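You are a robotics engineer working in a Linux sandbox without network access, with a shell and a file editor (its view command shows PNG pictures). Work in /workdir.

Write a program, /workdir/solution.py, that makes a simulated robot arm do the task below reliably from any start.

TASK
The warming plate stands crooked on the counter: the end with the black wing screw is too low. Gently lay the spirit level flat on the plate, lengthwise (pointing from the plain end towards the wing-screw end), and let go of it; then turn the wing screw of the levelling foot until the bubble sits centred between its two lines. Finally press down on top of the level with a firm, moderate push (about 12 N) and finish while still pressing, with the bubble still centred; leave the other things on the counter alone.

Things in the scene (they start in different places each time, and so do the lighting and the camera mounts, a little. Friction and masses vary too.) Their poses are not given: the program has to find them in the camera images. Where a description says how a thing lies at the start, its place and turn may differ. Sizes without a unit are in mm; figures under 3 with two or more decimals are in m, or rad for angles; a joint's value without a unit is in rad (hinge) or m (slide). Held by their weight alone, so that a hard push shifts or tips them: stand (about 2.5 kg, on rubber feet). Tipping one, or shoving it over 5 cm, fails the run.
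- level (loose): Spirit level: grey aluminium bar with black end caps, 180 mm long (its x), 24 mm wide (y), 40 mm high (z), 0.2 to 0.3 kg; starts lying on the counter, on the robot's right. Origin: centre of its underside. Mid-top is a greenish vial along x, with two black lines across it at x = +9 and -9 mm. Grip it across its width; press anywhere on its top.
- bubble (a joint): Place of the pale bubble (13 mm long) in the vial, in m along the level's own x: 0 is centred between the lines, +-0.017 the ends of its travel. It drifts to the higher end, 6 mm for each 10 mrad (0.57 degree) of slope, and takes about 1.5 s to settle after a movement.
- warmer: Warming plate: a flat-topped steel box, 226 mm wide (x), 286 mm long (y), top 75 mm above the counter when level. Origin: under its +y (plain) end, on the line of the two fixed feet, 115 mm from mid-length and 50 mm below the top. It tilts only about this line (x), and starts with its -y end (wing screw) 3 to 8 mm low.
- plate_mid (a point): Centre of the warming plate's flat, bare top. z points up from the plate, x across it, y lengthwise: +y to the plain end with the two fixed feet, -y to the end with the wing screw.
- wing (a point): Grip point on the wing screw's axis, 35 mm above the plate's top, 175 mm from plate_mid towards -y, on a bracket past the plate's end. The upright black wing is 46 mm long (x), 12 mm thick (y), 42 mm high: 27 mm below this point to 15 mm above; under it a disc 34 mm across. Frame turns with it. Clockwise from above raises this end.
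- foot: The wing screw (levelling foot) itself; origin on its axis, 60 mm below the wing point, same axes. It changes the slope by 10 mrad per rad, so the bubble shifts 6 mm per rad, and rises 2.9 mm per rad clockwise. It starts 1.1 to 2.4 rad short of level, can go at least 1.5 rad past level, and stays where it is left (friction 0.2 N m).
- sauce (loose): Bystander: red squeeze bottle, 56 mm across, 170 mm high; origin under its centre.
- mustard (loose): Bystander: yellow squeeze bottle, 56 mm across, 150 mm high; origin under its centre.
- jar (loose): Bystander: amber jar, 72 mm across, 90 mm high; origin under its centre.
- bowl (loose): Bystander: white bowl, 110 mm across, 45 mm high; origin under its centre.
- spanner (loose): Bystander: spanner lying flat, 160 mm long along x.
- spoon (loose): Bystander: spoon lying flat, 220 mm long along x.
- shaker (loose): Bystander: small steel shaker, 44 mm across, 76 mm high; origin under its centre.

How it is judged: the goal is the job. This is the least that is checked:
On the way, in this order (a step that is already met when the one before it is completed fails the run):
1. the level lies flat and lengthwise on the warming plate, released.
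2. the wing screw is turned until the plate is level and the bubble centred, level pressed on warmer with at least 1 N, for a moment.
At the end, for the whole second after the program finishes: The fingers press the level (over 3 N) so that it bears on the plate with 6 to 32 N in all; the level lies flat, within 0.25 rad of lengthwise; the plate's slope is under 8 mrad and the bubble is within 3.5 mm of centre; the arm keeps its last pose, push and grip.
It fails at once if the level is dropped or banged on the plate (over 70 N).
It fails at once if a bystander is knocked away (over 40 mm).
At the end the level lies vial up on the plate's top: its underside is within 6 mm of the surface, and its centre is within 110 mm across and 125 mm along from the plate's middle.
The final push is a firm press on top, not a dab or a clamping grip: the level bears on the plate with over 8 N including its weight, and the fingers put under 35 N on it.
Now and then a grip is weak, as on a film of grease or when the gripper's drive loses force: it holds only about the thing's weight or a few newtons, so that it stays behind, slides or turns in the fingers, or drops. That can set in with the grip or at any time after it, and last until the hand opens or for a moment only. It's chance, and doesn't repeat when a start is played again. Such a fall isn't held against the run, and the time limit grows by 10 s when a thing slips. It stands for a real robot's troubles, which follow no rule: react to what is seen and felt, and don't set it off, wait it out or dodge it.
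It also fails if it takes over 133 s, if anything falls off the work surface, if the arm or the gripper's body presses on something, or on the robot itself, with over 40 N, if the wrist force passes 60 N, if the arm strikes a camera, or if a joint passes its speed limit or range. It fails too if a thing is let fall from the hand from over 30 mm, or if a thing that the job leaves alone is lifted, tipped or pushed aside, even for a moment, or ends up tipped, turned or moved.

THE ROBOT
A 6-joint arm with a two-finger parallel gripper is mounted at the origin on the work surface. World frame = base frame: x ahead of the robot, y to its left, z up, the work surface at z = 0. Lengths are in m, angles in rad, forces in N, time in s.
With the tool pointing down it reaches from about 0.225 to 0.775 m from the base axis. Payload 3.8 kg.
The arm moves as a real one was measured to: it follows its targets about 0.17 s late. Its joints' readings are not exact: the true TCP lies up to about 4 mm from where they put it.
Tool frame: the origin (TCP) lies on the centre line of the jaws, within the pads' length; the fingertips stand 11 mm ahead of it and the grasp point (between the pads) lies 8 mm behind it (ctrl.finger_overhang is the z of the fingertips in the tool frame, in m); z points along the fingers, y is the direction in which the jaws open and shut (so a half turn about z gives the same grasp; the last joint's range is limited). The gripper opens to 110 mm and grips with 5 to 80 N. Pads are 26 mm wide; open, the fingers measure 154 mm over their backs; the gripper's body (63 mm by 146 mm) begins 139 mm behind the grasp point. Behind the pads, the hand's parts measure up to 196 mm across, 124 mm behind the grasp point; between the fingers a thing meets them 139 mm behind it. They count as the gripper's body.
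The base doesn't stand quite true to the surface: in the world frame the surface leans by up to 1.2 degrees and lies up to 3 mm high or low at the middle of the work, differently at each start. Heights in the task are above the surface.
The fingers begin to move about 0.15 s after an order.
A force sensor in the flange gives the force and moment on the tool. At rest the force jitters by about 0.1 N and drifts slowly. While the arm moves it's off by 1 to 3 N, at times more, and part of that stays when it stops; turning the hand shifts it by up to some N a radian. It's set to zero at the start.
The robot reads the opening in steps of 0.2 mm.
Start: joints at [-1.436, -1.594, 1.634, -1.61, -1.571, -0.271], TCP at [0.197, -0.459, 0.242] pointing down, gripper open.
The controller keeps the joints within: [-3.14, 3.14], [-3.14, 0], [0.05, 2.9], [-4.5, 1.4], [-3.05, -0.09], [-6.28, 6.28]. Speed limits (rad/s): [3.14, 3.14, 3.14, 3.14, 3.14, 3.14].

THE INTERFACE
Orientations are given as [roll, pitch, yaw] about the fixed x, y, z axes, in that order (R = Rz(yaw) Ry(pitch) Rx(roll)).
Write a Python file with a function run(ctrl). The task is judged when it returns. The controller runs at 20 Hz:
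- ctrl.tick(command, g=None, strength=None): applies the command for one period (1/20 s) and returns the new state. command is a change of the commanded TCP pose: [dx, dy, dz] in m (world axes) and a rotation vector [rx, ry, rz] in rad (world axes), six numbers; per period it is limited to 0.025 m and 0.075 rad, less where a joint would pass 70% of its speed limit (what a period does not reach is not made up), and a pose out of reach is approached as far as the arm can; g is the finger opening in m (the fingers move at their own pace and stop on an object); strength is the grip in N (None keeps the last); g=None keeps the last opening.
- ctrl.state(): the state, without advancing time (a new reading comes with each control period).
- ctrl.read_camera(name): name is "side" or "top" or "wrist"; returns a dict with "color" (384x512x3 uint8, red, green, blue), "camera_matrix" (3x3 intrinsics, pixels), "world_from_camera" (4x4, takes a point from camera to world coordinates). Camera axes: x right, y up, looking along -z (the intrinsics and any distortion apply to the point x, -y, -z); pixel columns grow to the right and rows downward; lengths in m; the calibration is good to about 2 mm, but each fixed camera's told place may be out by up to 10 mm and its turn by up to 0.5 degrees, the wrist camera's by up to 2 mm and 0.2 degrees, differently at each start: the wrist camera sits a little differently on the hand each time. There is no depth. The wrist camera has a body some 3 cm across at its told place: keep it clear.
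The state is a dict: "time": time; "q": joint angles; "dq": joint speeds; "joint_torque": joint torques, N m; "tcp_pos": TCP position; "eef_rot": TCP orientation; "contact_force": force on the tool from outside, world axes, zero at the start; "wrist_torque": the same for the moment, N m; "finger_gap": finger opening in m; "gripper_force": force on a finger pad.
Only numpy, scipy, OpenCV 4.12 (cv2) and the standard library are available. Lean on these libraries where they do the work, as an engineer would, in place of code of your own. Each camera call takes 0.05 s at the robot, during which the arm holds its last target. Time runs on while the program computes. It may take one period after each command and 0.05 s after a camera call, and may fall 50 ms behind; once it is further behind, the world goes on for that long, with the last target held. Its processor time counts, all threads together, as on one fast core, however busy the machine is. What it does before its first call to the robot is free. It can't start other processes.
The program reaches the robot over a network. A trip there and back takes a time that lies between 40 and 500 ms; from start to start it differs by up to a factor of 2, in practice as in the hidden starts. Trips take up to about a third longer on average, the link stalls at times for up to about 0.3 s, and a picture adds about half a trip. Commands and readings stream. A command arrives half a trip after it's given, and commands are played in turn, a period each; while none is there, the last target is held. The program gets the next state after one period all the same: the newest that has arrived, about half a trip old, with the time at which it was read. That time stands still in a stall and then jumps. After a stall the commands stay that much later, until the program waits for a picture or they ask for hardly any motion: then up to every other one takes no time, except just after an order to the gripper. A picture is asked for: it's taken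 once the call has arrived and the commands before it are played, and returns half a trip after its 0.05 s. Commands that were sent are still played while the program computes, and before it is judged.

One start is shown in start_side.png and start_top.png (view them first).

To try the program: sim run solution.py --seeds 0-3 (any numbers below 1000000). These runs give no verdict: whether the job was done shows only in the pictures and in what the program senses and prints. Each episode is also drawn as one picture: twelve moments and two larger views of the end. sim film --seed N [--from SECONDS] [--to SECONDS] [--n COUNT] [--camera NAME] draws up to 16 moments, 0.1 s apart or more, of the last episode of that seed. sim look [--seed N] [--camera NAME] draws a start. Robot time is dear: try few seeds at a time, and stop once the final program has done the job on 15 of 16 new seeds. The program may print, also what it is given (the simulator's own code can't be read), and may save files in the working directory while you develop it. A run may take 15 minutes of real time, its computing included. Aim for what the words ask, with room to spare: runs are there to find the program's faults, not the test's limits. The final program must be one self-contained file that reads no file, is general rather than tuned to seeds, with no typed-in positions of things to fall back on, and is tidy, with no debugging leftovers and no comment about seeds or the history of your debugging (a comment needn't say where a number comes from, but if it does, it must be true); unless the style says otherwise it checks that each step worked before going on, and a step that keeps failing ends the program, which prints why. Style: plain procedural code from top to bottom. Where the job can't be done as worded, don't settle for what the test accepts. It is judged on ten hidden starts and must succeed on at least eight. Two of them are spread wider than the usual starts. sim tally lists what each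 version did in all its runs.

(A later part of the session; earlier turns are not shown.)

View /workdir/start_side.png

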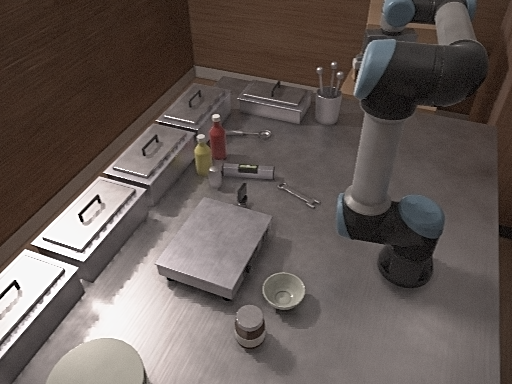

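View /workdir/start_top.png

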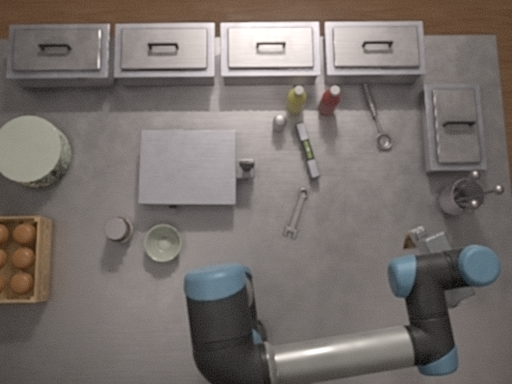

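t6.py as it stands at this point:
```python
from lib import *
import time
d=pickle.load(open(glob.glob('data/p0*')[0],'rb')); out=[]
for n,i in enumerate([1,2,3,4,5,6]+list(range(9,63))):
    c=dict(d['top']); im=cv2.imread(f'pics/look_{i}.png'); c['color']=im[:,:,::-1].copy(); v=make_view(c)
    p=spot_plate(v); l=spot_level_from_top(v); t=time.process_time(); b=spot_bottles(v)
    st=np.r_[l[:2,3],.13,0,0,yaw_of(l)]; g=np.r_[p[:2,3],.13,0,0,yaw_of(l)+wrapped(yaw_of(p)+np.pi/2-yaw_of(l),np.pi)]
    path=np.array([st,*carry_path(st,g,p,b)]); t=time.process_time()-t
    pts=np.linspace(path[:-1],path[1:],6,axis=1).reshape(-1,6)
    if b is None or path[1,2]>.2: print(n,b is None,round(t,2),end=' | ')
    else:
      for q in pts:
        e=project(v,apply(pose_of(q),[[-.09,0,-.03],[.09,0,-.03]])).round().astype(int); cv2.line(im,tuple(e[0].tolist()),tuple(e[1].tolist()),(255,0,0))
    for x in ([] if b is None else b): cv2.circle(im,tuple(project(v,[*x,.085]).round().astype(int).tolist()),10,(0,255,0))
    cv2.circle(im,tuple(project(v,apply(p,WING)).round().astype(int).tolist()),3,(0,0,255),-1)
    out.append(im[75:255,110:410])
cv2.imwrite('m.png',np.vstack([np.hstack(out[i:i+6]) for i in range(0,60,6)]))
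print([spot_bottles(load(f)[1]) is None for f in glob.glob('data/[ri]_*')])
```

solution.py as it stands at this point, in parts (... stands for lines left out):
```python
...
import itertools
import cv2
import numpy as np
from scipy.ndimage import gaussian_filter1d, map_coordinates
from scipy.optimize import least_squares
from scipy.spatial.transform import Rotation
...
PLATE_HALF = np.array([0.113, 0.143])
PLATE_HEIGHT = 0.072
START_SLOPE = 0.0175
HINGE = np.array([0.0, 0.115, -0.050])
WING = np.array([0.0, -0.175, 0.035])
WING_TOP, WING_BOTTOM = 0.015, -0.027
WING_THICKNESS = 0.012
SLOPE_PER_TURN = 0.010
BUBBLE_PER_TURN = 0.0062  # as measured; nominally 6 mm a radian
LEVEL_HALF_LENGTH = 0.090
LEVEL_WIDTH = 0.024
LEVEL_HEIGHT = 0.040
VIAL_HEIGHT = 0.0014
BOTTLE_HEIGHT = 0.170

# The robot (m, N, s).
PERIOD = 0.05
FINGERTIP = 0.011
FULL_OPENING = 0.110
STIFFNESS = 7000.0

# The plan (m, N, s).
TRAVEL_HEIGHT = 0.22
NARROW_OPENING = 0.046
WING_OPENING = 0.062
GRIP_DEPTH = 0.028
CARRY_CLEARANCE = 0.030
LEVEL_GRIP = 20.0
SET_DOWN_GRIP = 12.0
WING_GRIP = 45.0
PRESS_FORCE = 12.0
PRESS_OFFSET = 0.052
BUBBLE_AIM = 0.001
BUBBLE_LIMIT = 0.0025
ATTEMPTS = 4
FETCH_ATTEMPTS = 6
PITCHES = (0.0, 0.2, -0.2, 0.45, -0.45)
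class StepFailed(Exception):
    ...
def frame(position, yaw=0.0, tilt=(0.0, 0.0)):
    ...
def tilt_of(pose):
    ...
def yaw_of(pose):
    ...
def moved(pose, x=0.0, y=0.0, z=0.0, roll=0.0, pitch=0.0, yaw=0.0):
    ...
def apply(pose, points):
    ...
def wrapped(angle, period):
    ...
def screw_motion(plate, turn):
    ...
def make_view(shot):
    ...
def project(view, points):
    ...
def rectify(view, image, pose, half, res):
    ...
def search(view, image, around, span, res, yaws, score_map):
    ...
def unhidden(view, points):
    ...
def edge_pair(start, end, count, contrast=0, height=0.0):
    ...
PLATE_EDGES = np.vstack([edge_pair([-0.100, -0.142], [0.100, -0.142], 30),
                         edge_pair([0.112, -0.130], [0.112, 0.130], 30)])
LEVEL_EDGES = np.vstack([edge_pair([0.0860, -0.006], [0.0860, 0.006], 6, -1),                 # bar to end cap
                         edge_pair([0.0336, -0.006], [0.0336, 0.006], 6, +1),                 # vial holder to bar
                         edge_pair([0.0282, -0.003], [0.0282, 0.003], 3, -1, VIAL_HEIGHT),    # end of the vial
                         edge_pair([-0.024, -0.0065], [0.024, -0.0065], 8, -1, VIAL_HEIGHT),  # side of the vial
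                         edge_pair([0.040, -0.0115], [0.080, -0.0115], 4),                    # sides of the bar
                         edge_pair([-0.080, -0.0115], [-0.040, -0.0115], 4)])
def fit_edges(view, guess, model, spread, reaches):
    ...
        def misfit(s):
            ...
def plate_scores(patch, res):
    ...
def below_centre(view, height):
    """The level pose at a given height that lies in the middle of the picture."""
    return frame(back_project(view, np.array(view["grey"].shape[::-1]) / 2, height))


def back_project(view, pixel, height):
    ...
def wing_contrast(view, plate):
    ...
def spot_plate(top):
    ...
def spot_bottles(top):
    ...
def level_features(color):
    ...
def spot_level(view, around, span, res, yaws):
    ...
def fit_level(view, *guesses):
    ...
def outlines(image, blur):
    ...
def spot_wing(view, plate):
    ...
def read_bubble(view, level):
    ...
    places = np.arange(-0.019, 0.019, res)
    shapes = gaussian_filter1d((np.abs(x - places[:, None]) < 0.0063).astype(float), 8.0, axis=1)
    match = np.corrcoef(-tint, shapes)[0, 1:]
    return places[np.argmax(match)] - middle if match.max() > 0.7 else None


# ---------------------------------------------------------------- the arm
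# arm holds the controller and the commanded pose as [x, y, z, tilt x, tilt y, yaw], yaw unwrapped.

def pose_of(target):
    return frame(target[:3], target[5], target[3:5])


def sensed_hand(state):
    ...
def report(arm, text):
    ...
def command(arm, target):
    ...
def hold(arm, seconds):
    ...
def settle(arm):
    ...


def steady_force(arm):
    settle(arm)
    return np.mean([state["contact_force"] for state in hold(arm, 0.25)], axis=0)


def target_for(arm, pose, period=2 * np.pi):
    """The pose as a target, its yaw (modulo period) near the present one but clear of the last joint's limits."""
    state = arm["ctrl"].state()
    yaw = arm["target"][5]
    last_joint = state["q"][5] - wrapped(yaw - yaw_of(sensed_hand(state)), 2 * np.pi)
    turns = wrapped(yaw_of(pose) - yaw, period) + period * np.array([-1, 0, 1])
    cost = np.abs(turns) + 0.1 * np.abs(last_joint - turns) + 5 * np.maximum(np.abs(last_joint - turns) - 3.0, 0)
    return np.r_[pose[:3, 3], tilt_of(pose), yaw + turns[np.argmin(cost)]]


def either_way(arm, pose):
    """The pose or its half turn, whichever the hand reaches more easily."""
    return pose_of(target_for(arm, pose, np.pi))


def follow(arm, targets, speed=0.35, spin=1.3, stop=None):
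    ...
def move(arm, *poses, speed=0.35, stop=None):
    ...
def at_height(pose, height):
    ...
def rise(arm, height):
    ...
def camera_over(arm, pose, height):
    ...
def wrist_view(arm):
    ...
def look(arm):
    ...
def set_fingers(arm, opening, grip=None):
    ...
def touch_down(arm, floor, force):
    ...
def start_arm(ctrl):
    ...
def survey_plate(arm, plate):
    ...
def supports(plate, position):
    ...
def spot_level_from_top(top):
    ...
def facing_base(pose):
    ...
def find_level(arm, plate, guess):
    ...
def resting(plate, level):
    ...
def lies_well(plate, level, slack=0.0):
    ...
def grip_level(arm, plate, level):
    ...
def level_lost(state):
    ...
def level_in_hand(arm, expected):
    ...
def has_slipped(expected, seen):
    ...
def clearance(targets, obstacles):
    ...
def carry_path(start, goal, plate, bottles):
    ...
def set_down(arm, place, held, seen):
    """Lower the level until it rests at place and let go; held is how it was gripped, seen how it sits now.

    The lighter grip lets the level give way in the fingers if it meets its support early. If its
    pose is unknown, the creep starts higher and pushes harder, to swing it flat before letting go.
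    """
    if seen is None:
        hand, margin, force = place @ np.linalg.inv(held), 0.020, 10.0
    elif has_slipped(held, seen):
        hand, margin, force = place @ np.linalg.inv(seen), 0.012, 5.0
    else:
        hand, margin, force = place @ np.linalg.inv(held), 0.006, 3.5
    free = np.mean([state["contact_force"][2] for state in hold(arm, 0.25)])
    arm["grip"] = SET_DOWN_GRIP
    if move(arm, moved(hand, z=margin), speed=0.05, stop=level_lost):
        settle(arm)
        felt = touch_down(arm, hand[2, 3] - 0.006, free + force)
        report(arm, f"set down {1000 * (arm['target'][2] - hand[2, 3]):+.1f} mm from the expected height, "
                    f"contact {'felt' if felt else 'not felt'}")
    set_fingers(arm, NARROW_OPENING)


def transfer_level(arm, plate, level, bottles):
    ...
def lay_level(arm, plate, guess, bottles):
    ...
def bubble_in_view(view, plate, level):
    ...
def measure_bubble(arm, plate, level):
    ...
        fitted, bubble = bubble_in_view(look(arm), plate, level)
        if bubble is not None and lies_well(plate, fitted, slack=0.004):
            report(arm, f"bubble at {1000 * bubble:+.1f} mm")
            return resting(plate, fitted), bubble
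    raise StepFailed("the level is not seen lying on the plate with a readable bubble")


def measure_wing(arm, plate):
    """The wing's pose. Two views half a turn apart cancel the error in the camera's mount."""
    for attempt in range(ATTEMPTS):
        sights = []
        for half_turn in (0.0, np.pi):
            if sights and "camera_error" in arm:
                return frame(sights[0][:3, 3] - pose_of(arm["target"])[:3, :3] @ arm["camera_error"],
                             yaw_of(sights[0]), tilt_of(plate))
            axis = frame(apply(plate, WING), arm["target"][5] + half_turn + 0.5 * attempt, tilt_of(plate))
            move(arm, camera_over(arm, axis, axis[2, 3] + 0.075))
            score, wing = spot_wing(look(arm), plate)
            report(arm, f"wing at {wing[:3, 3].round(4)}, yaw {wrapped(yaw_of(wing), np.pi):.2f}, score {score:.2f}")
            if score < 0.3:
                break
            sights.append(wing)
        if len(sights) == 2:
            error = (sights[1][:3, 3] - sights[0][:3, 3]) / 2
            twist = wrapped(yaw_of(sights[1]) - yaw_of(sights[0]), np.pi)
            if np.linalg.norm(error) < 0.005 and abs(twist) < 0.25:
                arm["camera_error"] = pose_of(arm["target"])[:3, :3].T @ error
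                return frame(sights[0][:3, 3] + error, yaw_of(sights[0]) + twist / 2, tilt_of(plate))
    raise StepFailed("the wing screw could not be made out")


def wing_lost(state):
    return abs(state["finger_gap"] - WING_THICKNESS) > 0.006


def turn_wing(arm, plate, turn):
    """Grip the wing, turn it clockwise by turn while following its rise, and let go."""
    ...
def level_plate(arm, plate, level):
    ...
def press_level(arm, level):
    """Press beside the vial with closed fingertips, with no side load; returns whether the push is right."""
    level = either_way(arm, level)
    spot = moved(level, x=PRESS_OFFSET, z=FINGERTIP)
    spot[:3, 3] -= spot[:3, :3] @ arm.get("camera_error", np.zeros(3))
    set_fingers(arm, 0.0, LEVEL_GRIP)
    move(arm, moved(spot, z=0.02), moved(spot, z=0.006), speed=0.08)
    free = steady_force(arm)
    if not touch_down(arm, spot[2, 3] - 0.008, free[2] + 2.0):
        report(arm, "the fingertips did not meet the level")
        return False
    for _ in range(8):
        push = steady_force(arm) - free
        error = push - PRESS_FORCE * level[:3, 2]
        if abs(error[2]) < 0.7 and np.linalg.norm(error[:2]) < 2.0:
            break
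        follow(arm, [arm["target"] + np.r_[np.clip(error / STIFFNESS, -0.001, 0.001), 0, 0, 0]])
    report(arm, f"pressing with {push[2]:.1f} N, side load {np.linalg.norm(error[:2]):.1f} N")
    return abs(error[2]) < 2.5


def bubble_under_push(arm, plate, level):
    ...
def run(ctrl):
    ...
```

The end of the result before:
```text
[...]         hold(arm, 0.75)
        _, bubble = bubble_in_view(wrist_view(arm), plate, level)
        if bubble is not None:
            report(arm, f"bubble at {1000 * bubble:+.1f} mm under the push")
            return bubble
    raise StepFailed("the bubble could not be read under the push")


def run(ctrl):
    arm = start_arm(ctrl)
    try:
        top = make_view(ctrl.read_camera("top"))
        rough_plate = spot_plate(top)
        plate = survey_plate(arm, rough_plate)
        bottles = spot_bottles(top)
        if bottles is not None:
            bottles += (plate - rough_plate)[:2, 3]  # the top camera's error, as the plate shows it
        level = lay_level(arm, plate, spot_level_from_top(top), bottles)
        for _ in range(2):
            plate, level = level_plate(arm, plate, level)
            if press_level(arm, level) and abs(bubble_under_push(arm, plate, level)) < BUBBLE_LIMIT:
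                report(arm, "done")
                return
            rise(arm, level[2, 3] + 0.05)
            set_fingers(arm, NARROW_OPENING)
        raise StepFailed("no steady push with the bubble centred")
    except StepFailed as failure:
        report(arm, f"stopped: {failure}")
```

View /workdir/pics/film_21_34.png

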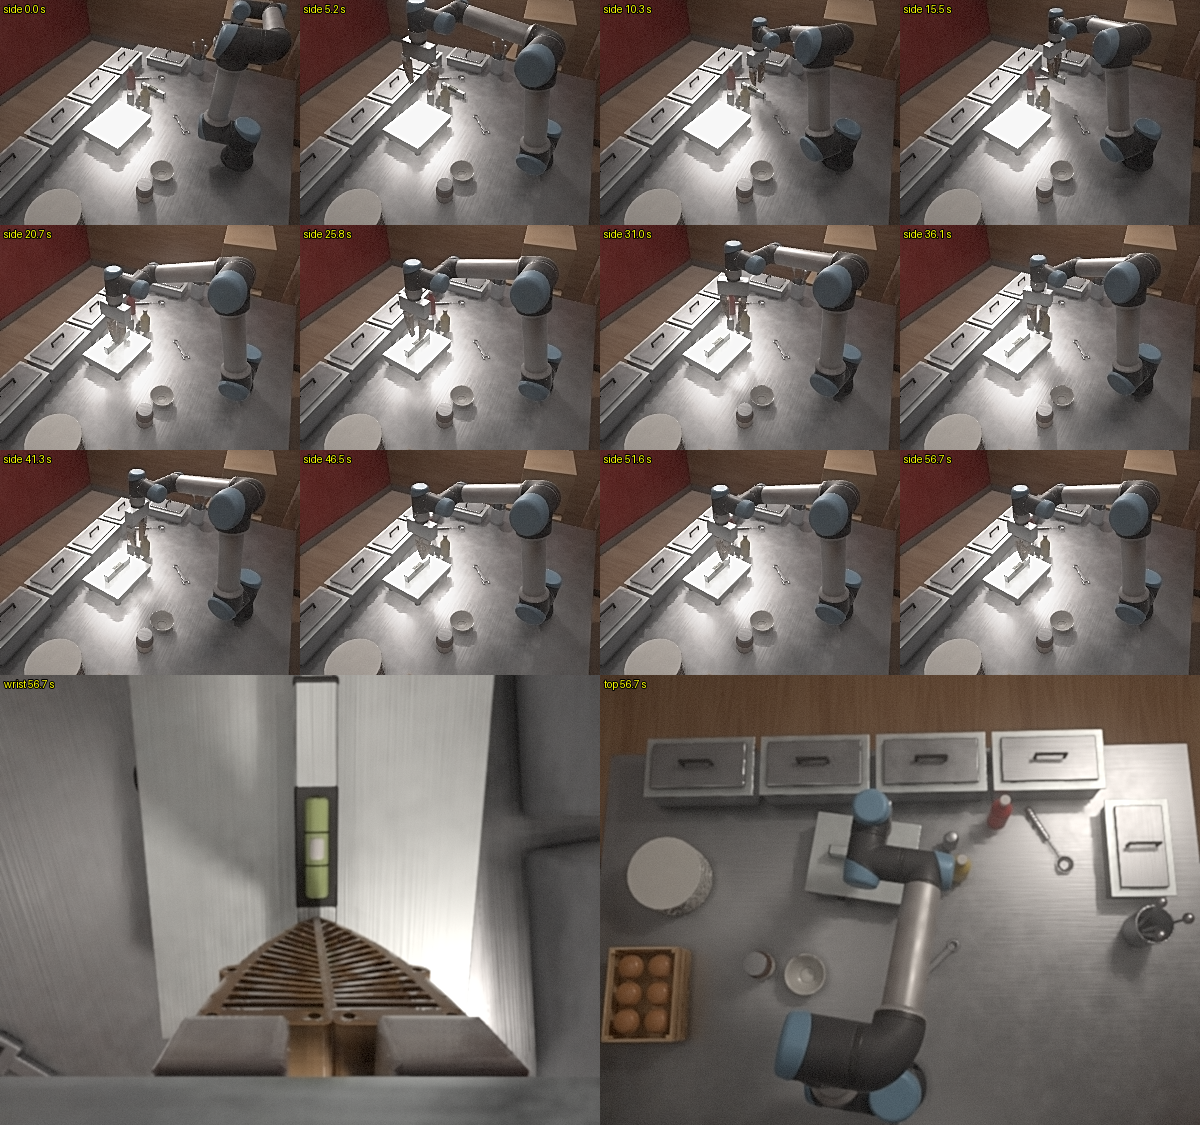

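```bash
cd /workdir; python3 - <<'E'
s=open('solution.py').read()
def rep(a,b):
    global s
    assert s.count(a)==1,a
    s=s.replace(a,b)
def between(a,b,new):
    global s
    i=s.index(a); j=s.index(b,i); s=s[:i]+new+s[j:]
rep('''def target_for(arm, pose, period=2 * np.pi):
    """The pose as a target, its yaw (modulo period) near the present one but clear of the last joint's limits."""''','''def target_for(arm, pose, period=2 * np.pi, limit=5.9):
    """The pose as a target, its yaw (modulo period) near the present one but with the last joint within limit."""''')
rep('''    cost = np.abs(turns) + 0.1 * np.abs(last_joint - turns) + 5 * np.maximum(np.abs(last_joint - turns) - 3.0, 0)
''','''    winding = np.abs(last_joint - turns)
    cost = np.abs(turns) + 0.1 * winding + 10 * (winding > limit)
''')
rep('''whichever the hand reaches more easily."""
    return pose_of(target_for(arm, pose, np.pi))''','''whichever is nearer and leaves the last joint room to turn the screw."""
    return pose_of(target_for(arm, pose, np.pi, 3.0))''')
rep("The level pose at a given height that lies in the middle of the picture.","The horizontal pose at a given height that lies in the middle of the picture.")
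between("def measure_wing","def wing_lost",'''def sight_wing(arm, plate, turn):
    """Turn the hand by turn and look straight down the screw; returns the wing's apparent pose or None."""
    axis = frame(apply(plate, WING), arm["target"][5] + turn, tilt_of(plate))
    move(arm, camera_over(arm, axis, axis[2, 3] + 0.075))
    score, wing = spot_wing(look(arm), plate)
    report(arm, f"wing at {wing[:3, 3].round(4)}, yaw {wrapped(yaw_of(wing), np.pi):.2f}, score {score:.2f}")
    return wing if score > 0.3 else None


def measure_wing(arm, plate):
    """The wing's pose. The first time, two views half a turn apart show the error in the camera's mount."""
    for attempt in range(ATTEMPTS):
        wing = sight_wing(arm, plate, 0.5 if attempt else 0.0)
        if wing is not None and "camera_error" not in arm:
            first, wing = wing, sight_wing(arm, plate, np.pi)
            if wing is not None:
                error = (wing - first)[:3, 3] / 2
                if np.linalg.norm(error) < 0.006 and abs(wrapped(yaw_of(wing) - yaw_of(first), np.pi)) < 0.2:
                    arm["camera_error"] = pose_of(arm["target"])[:3, :3].T @ error
        if wing is not None and "camera_error" in arm:
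            return frame(-pose_of(arm["target"])[:3, :3] @ arm["camera_error"]) @ wing
    raise StepFailed("the wing screw could not be made out")


''')
rep("# arm holds the controller and the commanded pose as [x, y, z, tilt x, tilt y, yaw], yaw unwrapped.","# arm is a dict with the controller and what was last ordered. A target is a pose of the hand\n# written as [x, y, z, tilt x, tilt y, yaw], with the yaw unwrapped.")
rep("STIFFNESS = 7000.0","STIFFNESS = 7000.0  # N/m, fingertips against the level")
open('solution.py','w').write(s)
E
awk 'length>120{print FILENAME": "FNR}' solution.py; sim run solution.py --seeds 1000-1007 > f1.txt; grep -vE "level at|close up|plate at|wing at|drawn" f1.txt
```

```text
seed 1000: ran (54.46 s, 2.14 s of it while the program computed)
  peaks (forces smoothed over 0.04 s; joint_speed as a share of its limit): {'wrist_N': 11.68, 'joint_speed': 0.58}
  printed:
      12.6 s  gripped, gap 22.8 mm
      14.7 s  in hand at [ 0.0004 -0.0006  0.0168], pitch 0.010, agreement 1.00
      19.5 s  in hand at [ 0.0005 -0.0004  0.0169], pitch 0.008, agreement 0.94
      24.1 s  set down -1.6 mm from the expected height, contact felt
      26.6 s  laid at [0.4501 0.1047 0.1101], agreement 0.95
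      28.0 s  bubble at +10.4 mm
      36.5 s  wing gripped, gap 9.8 mm; turning +1.68 rad
      43.5 s  bubble at +0.2 mm
      51.7 s  pressing with 12.0 N, side load 1.5 N
      53.0 s  bubble at -0.0 mm under the push
      53.0 s  done
seed 1001: ran (50.08 s, 2.08 s of it while the program computed)
  peaks (forces smoothed over 0.04 s; joint_speed as a share of its limit): {'wrist_N': 11.69, 'joint_speed': 0.52}
  printed:
      11.9 s  gripped, gap 22.8 mm
      13.8 s  in hand at [-0.0003  0.0003  0.0168], pitch -0.004, agreement 0.92
      18.2 s  in hand at [-0.0002  0.0006  0.0165], pitch -0.005, agreement 1.00
      21.3 s  set down +1.1 mm from the expected height, contact felt
      23.4 s  laid at [0.482  0.0767 0.1121], agreement 0.95
      24.7 s  bubble at +13.4 mm
      32.9 s  wing gripped, gap 10.0 mm; turning +2.16 rad
      40.3 s  bubble at +0.1 mm
      47.6 s  pressing with 11.7 N, side load 1.6 N
      48.7 s  bubble at -0.1 mm under the push
      48.7 s  done
seed 1002: ran (57.32 s, 2.08 s of it while the program computed)
  peaks (forces smoothed over 0.04 s; joint_speed as a share of its limit): {'wrist_N': 11.69, 'joint_speed': 0.45}
  printed:
      13.1 s  gripped, gap 22.5 mm
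      15.1 s  in hand at [-0.0004 -0.0008  0.0166], pitch -0.023, agreement 0.92
      21.0 s  in hand at [-0.0003 -0.0005  0.0165], pitch -0.019, agreement 0.87
      25.5 s  set down -1.3 mm from the expected height, contact felt
      27.9 s  laid at [0.4342 0.2324 0.1135], agreement 0.97
      29.4 s  bubble at +11.3 mm
      37.7 s  wing gripped, gap 9.8 mm; turning +1.82 rad
      44.9 s  bubble at +0.0 mm
      54.5 s  pressing with 11.9 N, side load 1.6 N
      55.9 s  bubble at +0.0 mm under the push
      55.9 s  done
seed 1003: ran (56.86 s, 2.18 s of it while the program computed)
  peaks (forces smoothed over 0.04 s; joint_speed as a share of its limit): {'wrist_N': 16.08, 'joint_speed': 0.5}
  printed:
      13.1 s  gripped, gap 22.8 mm
      15.1 s  in hand at [-0.0001  0.      0.0168], pitch -0.032, agreement 0.84
      20.6 s  in hand at [-0.0002 -0.0011  0.0166], pitch -0.032, agreement 0.90
      22.4 s  set down +6.0 mm from the expected height, contact felt
      24.7 s  laid at [0.6099 0.2031 0.1159], agreement 0.92
      26.1 s  bubble at +10.3 mm
      35.0 s  wing gripped, gap 9.8 mm; turning +1.66 rad
      41.9 s  bubble at +0.1 mm
      54.2 s  pressing with 11.4 N, side load 0.6 N
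      55.4 s  bubble at +0.1 mm under the push
      55.4 s  done
seed 1004: ran (58.26 s, 2.12 s of it while the program computed)
  peaks (forces smoothed over 0.04 s; joint_speed as a share of its limit): {'wrist_N': 11.79, 'joint_speed': 0.55}
  printed:
      13.2 s  gripped, gap 22.5 mm
      15.4 s  in hand at [-0.0001 -0.0004  0.0165], pitch 0.002, agreement 0.88
      20.1 s  in hand at [-0.0001 -0.0016  0.0168], pitch -0.007, agreement 1.00
      24.8 s  set down -0.9 mm from the expected height, contact felt
      27.5 s  laid at [0.489  0.1009 0.1162], agreement 0.89
      29.1 s  bubble at +9.8 mm
      37.9 s  wing gripped, gap 10.0 mm; turning +1.58 rad
      44.9 s  bubble at +0.3 mm
      55.4 s  pressing with 11.7 N, side load 1.7 N
      56.8 s  bubble at +0.1 mm under the push
      56.8 s  done
seed 1005: ran (55.42 s, 2.08 s of it while the program computed)
  peaks (forces smoothed over 0.04 s; joint_speed as a share of its limit): {'wrist_N': 11.9, 'joint_speed': 0.51}
  printed:
      11.8 s  gripped, gap 22.8 mm
      13.8 s  in hand at [ 0.0001 -0.0004  0.0164], pitch -0.004, agreement 0.90
      18.5 s  in hand at [ 0.     -0.0005  0.0164], pitch -0.004, agreement 1.00
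      21.9 s  set down +0.9 mm from the expected height, contact felt
      24.2 s  laid at [0.4935 0.095  0.1138], agreement 0.97
      25.6 s  bubble at +14.6 mm
      34.0 s  wing gripped, gap 10.0 mm; turning +2.35 rad
      41.8 s  bubble at -0.2 mm
      52.8 s  pressing with 11.8 N, side load 0.6 N
      54.0 s  bubble at -0.1 mm under the push
      54.0 s  done
seed 1006: ran (69.36 s, 3.12 s of it while the program computed)
  peaks (forces smoothed over 0.04 s; joint_speed as a share of its limit): {'wrist_N': 11.16, 'joint_speed': 0.52}
  printed:
      12.2 s  gripped, gap 22.8 mm
      13.1 s  the level slipped on lifting
      19.9 s  gripped, gap 22.8 mm
      20.7 s  the level slipped on lifting
      27.4 s  gripped, gap 22.8 mm
      29.4 s  in hand at [-0.0001 -0.0021  0.0162], pitch -0.018, agreement 0.97
      34.5 s  in hand at [-0.0002 -0.001   0.0162], pitch -0.028, agreement 0.80
      38.2 s  set down +0.1 mm from the expected height, contact felt
      40.5 s  laid at [0.5322 0.0957 0.1164], agreement 0.97
      41.9 s  bubble at +9.6 mm
      50.0 s  wing gripped, gap 9.8 mm; turning +1.55 rad
      56.8 s  bubble at +0.1 mm
      66.7 s  pressing with 11.3 N, side load 0.9 N
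      67.9 s  bubble at -0.0 mm under the push
      67.9 s  done
seed 1007: ran (57.61 s, 2.07 s of it while the program computed)
  peaks (forces smoothed over 0.04 s; joint_speed as a share of its limit): {'wrist_N': 15.6, 'joint_speed': 0.53}
  printed:
      13.2 s  gripped, gap 22.8 mm
      15.2 s  in hand at [ 0.0002 -0.0019  0.0162], pitch -0.007, agreement 0.92
      20.6 s  in hand at [ 0.0002 -0.0011  0.0162], pitch 0.001, agreement 1.00
      24.5 s  set down -0.1 mm from the expected height, contact felt
      26.8 s  laid at [0.6061 0.2626 0.1125], agreement 0.94
      28.3 s  bubble at +11.6 mm
      36.8 s  wing gripped, gap 10.0 mm; turning +1.87 rad
      44.0 s  bubble at -0.1 mm
      54.9 s  pressing with 11.6 N, side load 0.6 N
      56.2 s  bubble at -0.0 mm under the push
      56.2 s  done
8 run
```

```bash
cd /workdir; python3 - <<'E'
import pickle,glob,numpy as np
o=[]
for f in sorted(glob.glob('data/[ri]_*')):
    log,pics=pickle.load(open(f,'rb'))
    if log[-1][2]['finger_gap']>0.003: continue
    dz=np.array([l[0][2] for l in log]); z=np.array([l[2]['tcp_pos'][2] for l in log]); gf=np.array([l[2]['gripper_force'] for l in log])
    i=np.where(dz<-0.001)[0][-1]; j=i+np.argmax(gf[i:]>0.1); k=i+np.argmax(np.isclose(dz[i:],-0.0003))
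    o.append(round(1000*float(z[k]-z[j]),1))
print('creep before press contact, mm',o)
E
sed -i 's/np.linalg.inv(seen), 0.012, 5.0/np.linalg.inv(seen), 0.014, 5.0/; s/np.linalg.inv(held), 0.006, 3.5/np.linalg.inv(held), 0.011, 3.5/; s/moved(spot, z=0.02), moved(spot, z=0.006)/moved(spot, z=0.02), moved(spot, z=0.007)/' solution.py; grep -n "0.011, 3.5\|0.014, 5.0\|z=0.007" solution.py
sim run solution.py --seeds 2000-2007 > f2.txt; grep -vE "level at|close up|plate at|wing at|drawn|laid|printed" f2.txt
```

```text
creep before press contact, mm [7.1, 6.8, 6.5, 6.9, 7.8, 8.1, 7.3, 5.4, 7.2, 6.5, 6.9, 7.4, 7.9, 7.9, 5.9, 7.1, 5.8, 7.1, 8.4, 7.3, 5.3]
630:        hand, margin, force = place @ np.linalg.inv(seen), 0.014, 5.0
632:        hand, margin, force = place @ np.linalg.inv(held), 0.011, 3.5
782:    move(arm, moved(spot, z=0.02), moved(spot, z=0.007), speed=0.08)
seed 2000: ran (53.83 s, 2.17 s of it while the program computed)
  peaks (forces smoothed over 0.04 s; joint_speed as a share of its limit): {'wrist_N': 11.82, 'joint_speed': 0.49}
      11.9 s  gripped, gap 22.8 mm
      13.8 s  in hand at [-0.0002 -0.0017  0.0167], pitch -0.012, agreement 0.90
      17.8 s  in hand at [-0.0002 -0.0007  0.0165], pitch -0.018, agreement 0.91
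      23.1 s  set down +0.1 mm from the expected height, contact felt
      26.9 s  bubble at +11.7 mm
      35.1 s  wing gripped, gap 10.0 mm; turning +1.89 rad
      42.4 s  bubble at +0.3 mm
      51.2 s  pressing with 11.4 N, side load 1.8 N
      52.4 s  bubble at +0.1 mm under the push
      52.4 s  done
seed 2001: ran (56.39 s, 2.19 s of it while the program computed)
  peaks (forces smoothed over 0.04 s; joint_speed as a share of its limit): {'wrist_N': 11.2, 'joint_speed': 0.54}
      12.7 s  gripped, gap 22.8 mm
      14.7 s  in hand at [-0.0001 -0.0026  0.0168], pitch -0.015, agreement 0.92
      20.0 s  in hand at [-0.0001 -0.0025  0.0168], pitch -0.012, agreement 0.87
      25.9 s  set down -2.0 mm from the expected height, contact felt
      29.6 s  bubble at +9.2 mm
      37.7 s  wing gripped, gap 9.8 mm; turning +1.48 rad
      44.4 s  bubble at -0.0 mm
      53.8 s  pressing with 11.4 N, side load 1.2 N
      55.0 s  bubble at -0.1 mm under the push
      55.0 s  done
seed 2002: ran (55.08 s, 2.27 s of it while the program computed)
  peaks (forces smoothed over 0.04 s; joint_speed as a share of its limit): {'wrist_N': 11.12, 'joint_speed': 0.55}
      12.2 s  gripped, gap 22.8 mm
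      14.2 s  in hand at [-0.0003 -0.0004  0.0166], pitch -0.004, agreement 0.94
      18.7 s  in hand at [-0.0003 -0.0015  0.0167], pitch -0.003, agreement 0.97
      20.9 s  set down +9.2 mm from the expected height, contact felt
      24.7 s  bubble at +7.8 mm
      33.0 s  wing gripped, gap 9.8 mm; turning +1.26 rad
      39.4 s  bubble at -0.0 mm
      52.4 s  pressing with 11.6 N, side load 0.6 N
      53.6 s  bubble at -0.0 mm under the push
      53.6 s  done
seed 2003: ran (60.48 s, 2.24 s of it while the program computed)
  peaks (forces smoothed over 0.04 s; joint_speed as a share of its limit): {'wrist_N': 11.59, 'joint_speed': 0.54}
      13.3 s  gripped, gap 22.8 mm
      15.4 s  in hand at [ 0.     -0.0023  0.017 ], pitch -0.013, agreement 0.85
      20.7 s  in hand at [-0.     -0.0018  0.0167], pitch -0.010, agreement 0.93
      26.6 s  set down +0.1 mm from the expected height, contact felt
      30.6 s  bubble at +11.0 mm
      39.0 s  wing gripped, gap 10.0 mm; turning +1.77 rad
      46.3 s  bubble at +0.3 mm
      57.7 s  pressing with 11.9 N, side load 0.5 N
      59.0 s  bubble at +0.1 mm under the push
      59.0 s  done
seed 2004: ran (53.62 s, 2.2 s of it while the program computed)
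  peaks (forces smoothed over 0.04 s; joint_speed as a share of its limit): {'wrist_N': 11.52, 'joint_speed': 0.54}
      11.8 s  gripped, gap 22.8 mm
      13.8 s  in hand at [-0.0001 -0.0007  0.0166], pitch -0.006, agreement 0.87
      17.9 s  in hand at [-0.0003 -0.0012  0.0167], pitch -0.019, agreement 0.90
      23.7 s  set down -1.4 mm from the expected height, contact felt
      27.4 s  bubble at +13.4 mm
      35.8 s  wing gripped, gap 10.0 mm; turning +2.16 rad
      43.3 s  bubble at +0.3 mm
      51.0 s  pressing with 11.4 N, side load 1.7 N
      52.2 s  bubble at +0.2 mm under the push
      52.2 s  done
seed 2005: ran (60.85 s, 2.21 s of it while the program computed)
  peaks (forces smoothed over 0.04 s; joint_speed as a share of its limit): {'wrist_N': 12.16, 'joint_speed': 0.59}
      12.8 s  gripped, gap 22.8 mm
      14.8 s  in hand at [0.0001 0.0004 0.0164], pitch -0.004, agreement 0.90
      19.5 s  in hand at [0.0001 0.0003 0.016 ], pitch -0.006, agreement 0.95
      25.7 s  set down -0.7 mm from the expected height, contact felt
      29.8 s  bubble at +14.7 mm
      39.7 s  wing gripped, gap 10.0 mm; turning +2.37 rad
      47.7 s  bubble at -0.0 mm
      58.1 s  pressing with 11.4 N, side load 1.0 N
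      59.4 s  bubble at -0.0 mm under the push
      59.4 s  done
seed 2006: ran (54.43 s, 2.21 s of it while the program computed)
  peaks (forces smoothed over 0.04 s; joint_speed as a share of its limit): {'wrist_N': 11.16, 'joint_speed': 0.53}
      12.6 s  gripped, gap 22.8 mm
      14.5 s  in hand at [-0.0001 -0.0026  0.0168], pitch -0.003, agreement 0.90
      19.8 s  in hand at [-0.0001 -0.0018  0.0169], pitch 0.004, agreement 1.00
      24.5 s  set down +0.6 mm from the expected height, contact felt
      28.0 s  bubble at +7.2 mm
      36.3 s  wing gripped, gap 10.2 mm; turning +1.16 rad
      42.5 s  bubble at +0.1 mm
      51.9 s  pressing with 11.5 N, side load 1.1 N
      53.0 s  bubble at -0.1 mm under the push
      53.0 s  done
seed 2007: ran (56.15 s, 2.08 s of it while the program computed)
  peaks (forces smoothed over 0.04 s; joint_speed as a share of its limit): {'wrist_N': 11.84, 'joint_speed': 0.51}
      11.8 s  gripped, gap 22.8 mm
      13.9 s  in hand at [-0.0001  0.0005  0.017 ], pitch 0.003, agreement 0.90
      18.2 s  in hand at [-0.0002  0.0004  0.0168], pitch 0.002, agreement 1.00
      23.8 s  set down -0.5 mm from the expected height, contact felt
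      27.7 s  bubble at +9.3 mm
      35.9 s  wing gripped, gap 10.0 mm; turning +1.50 rad
      42.6 s  bubble at -0.0 mm
      53.5 s  pressing with 11.9 N, side load 0.7 N
      54.7 s  bubble at -0.0 mm under the push
      54.7 s  done
8 run
```

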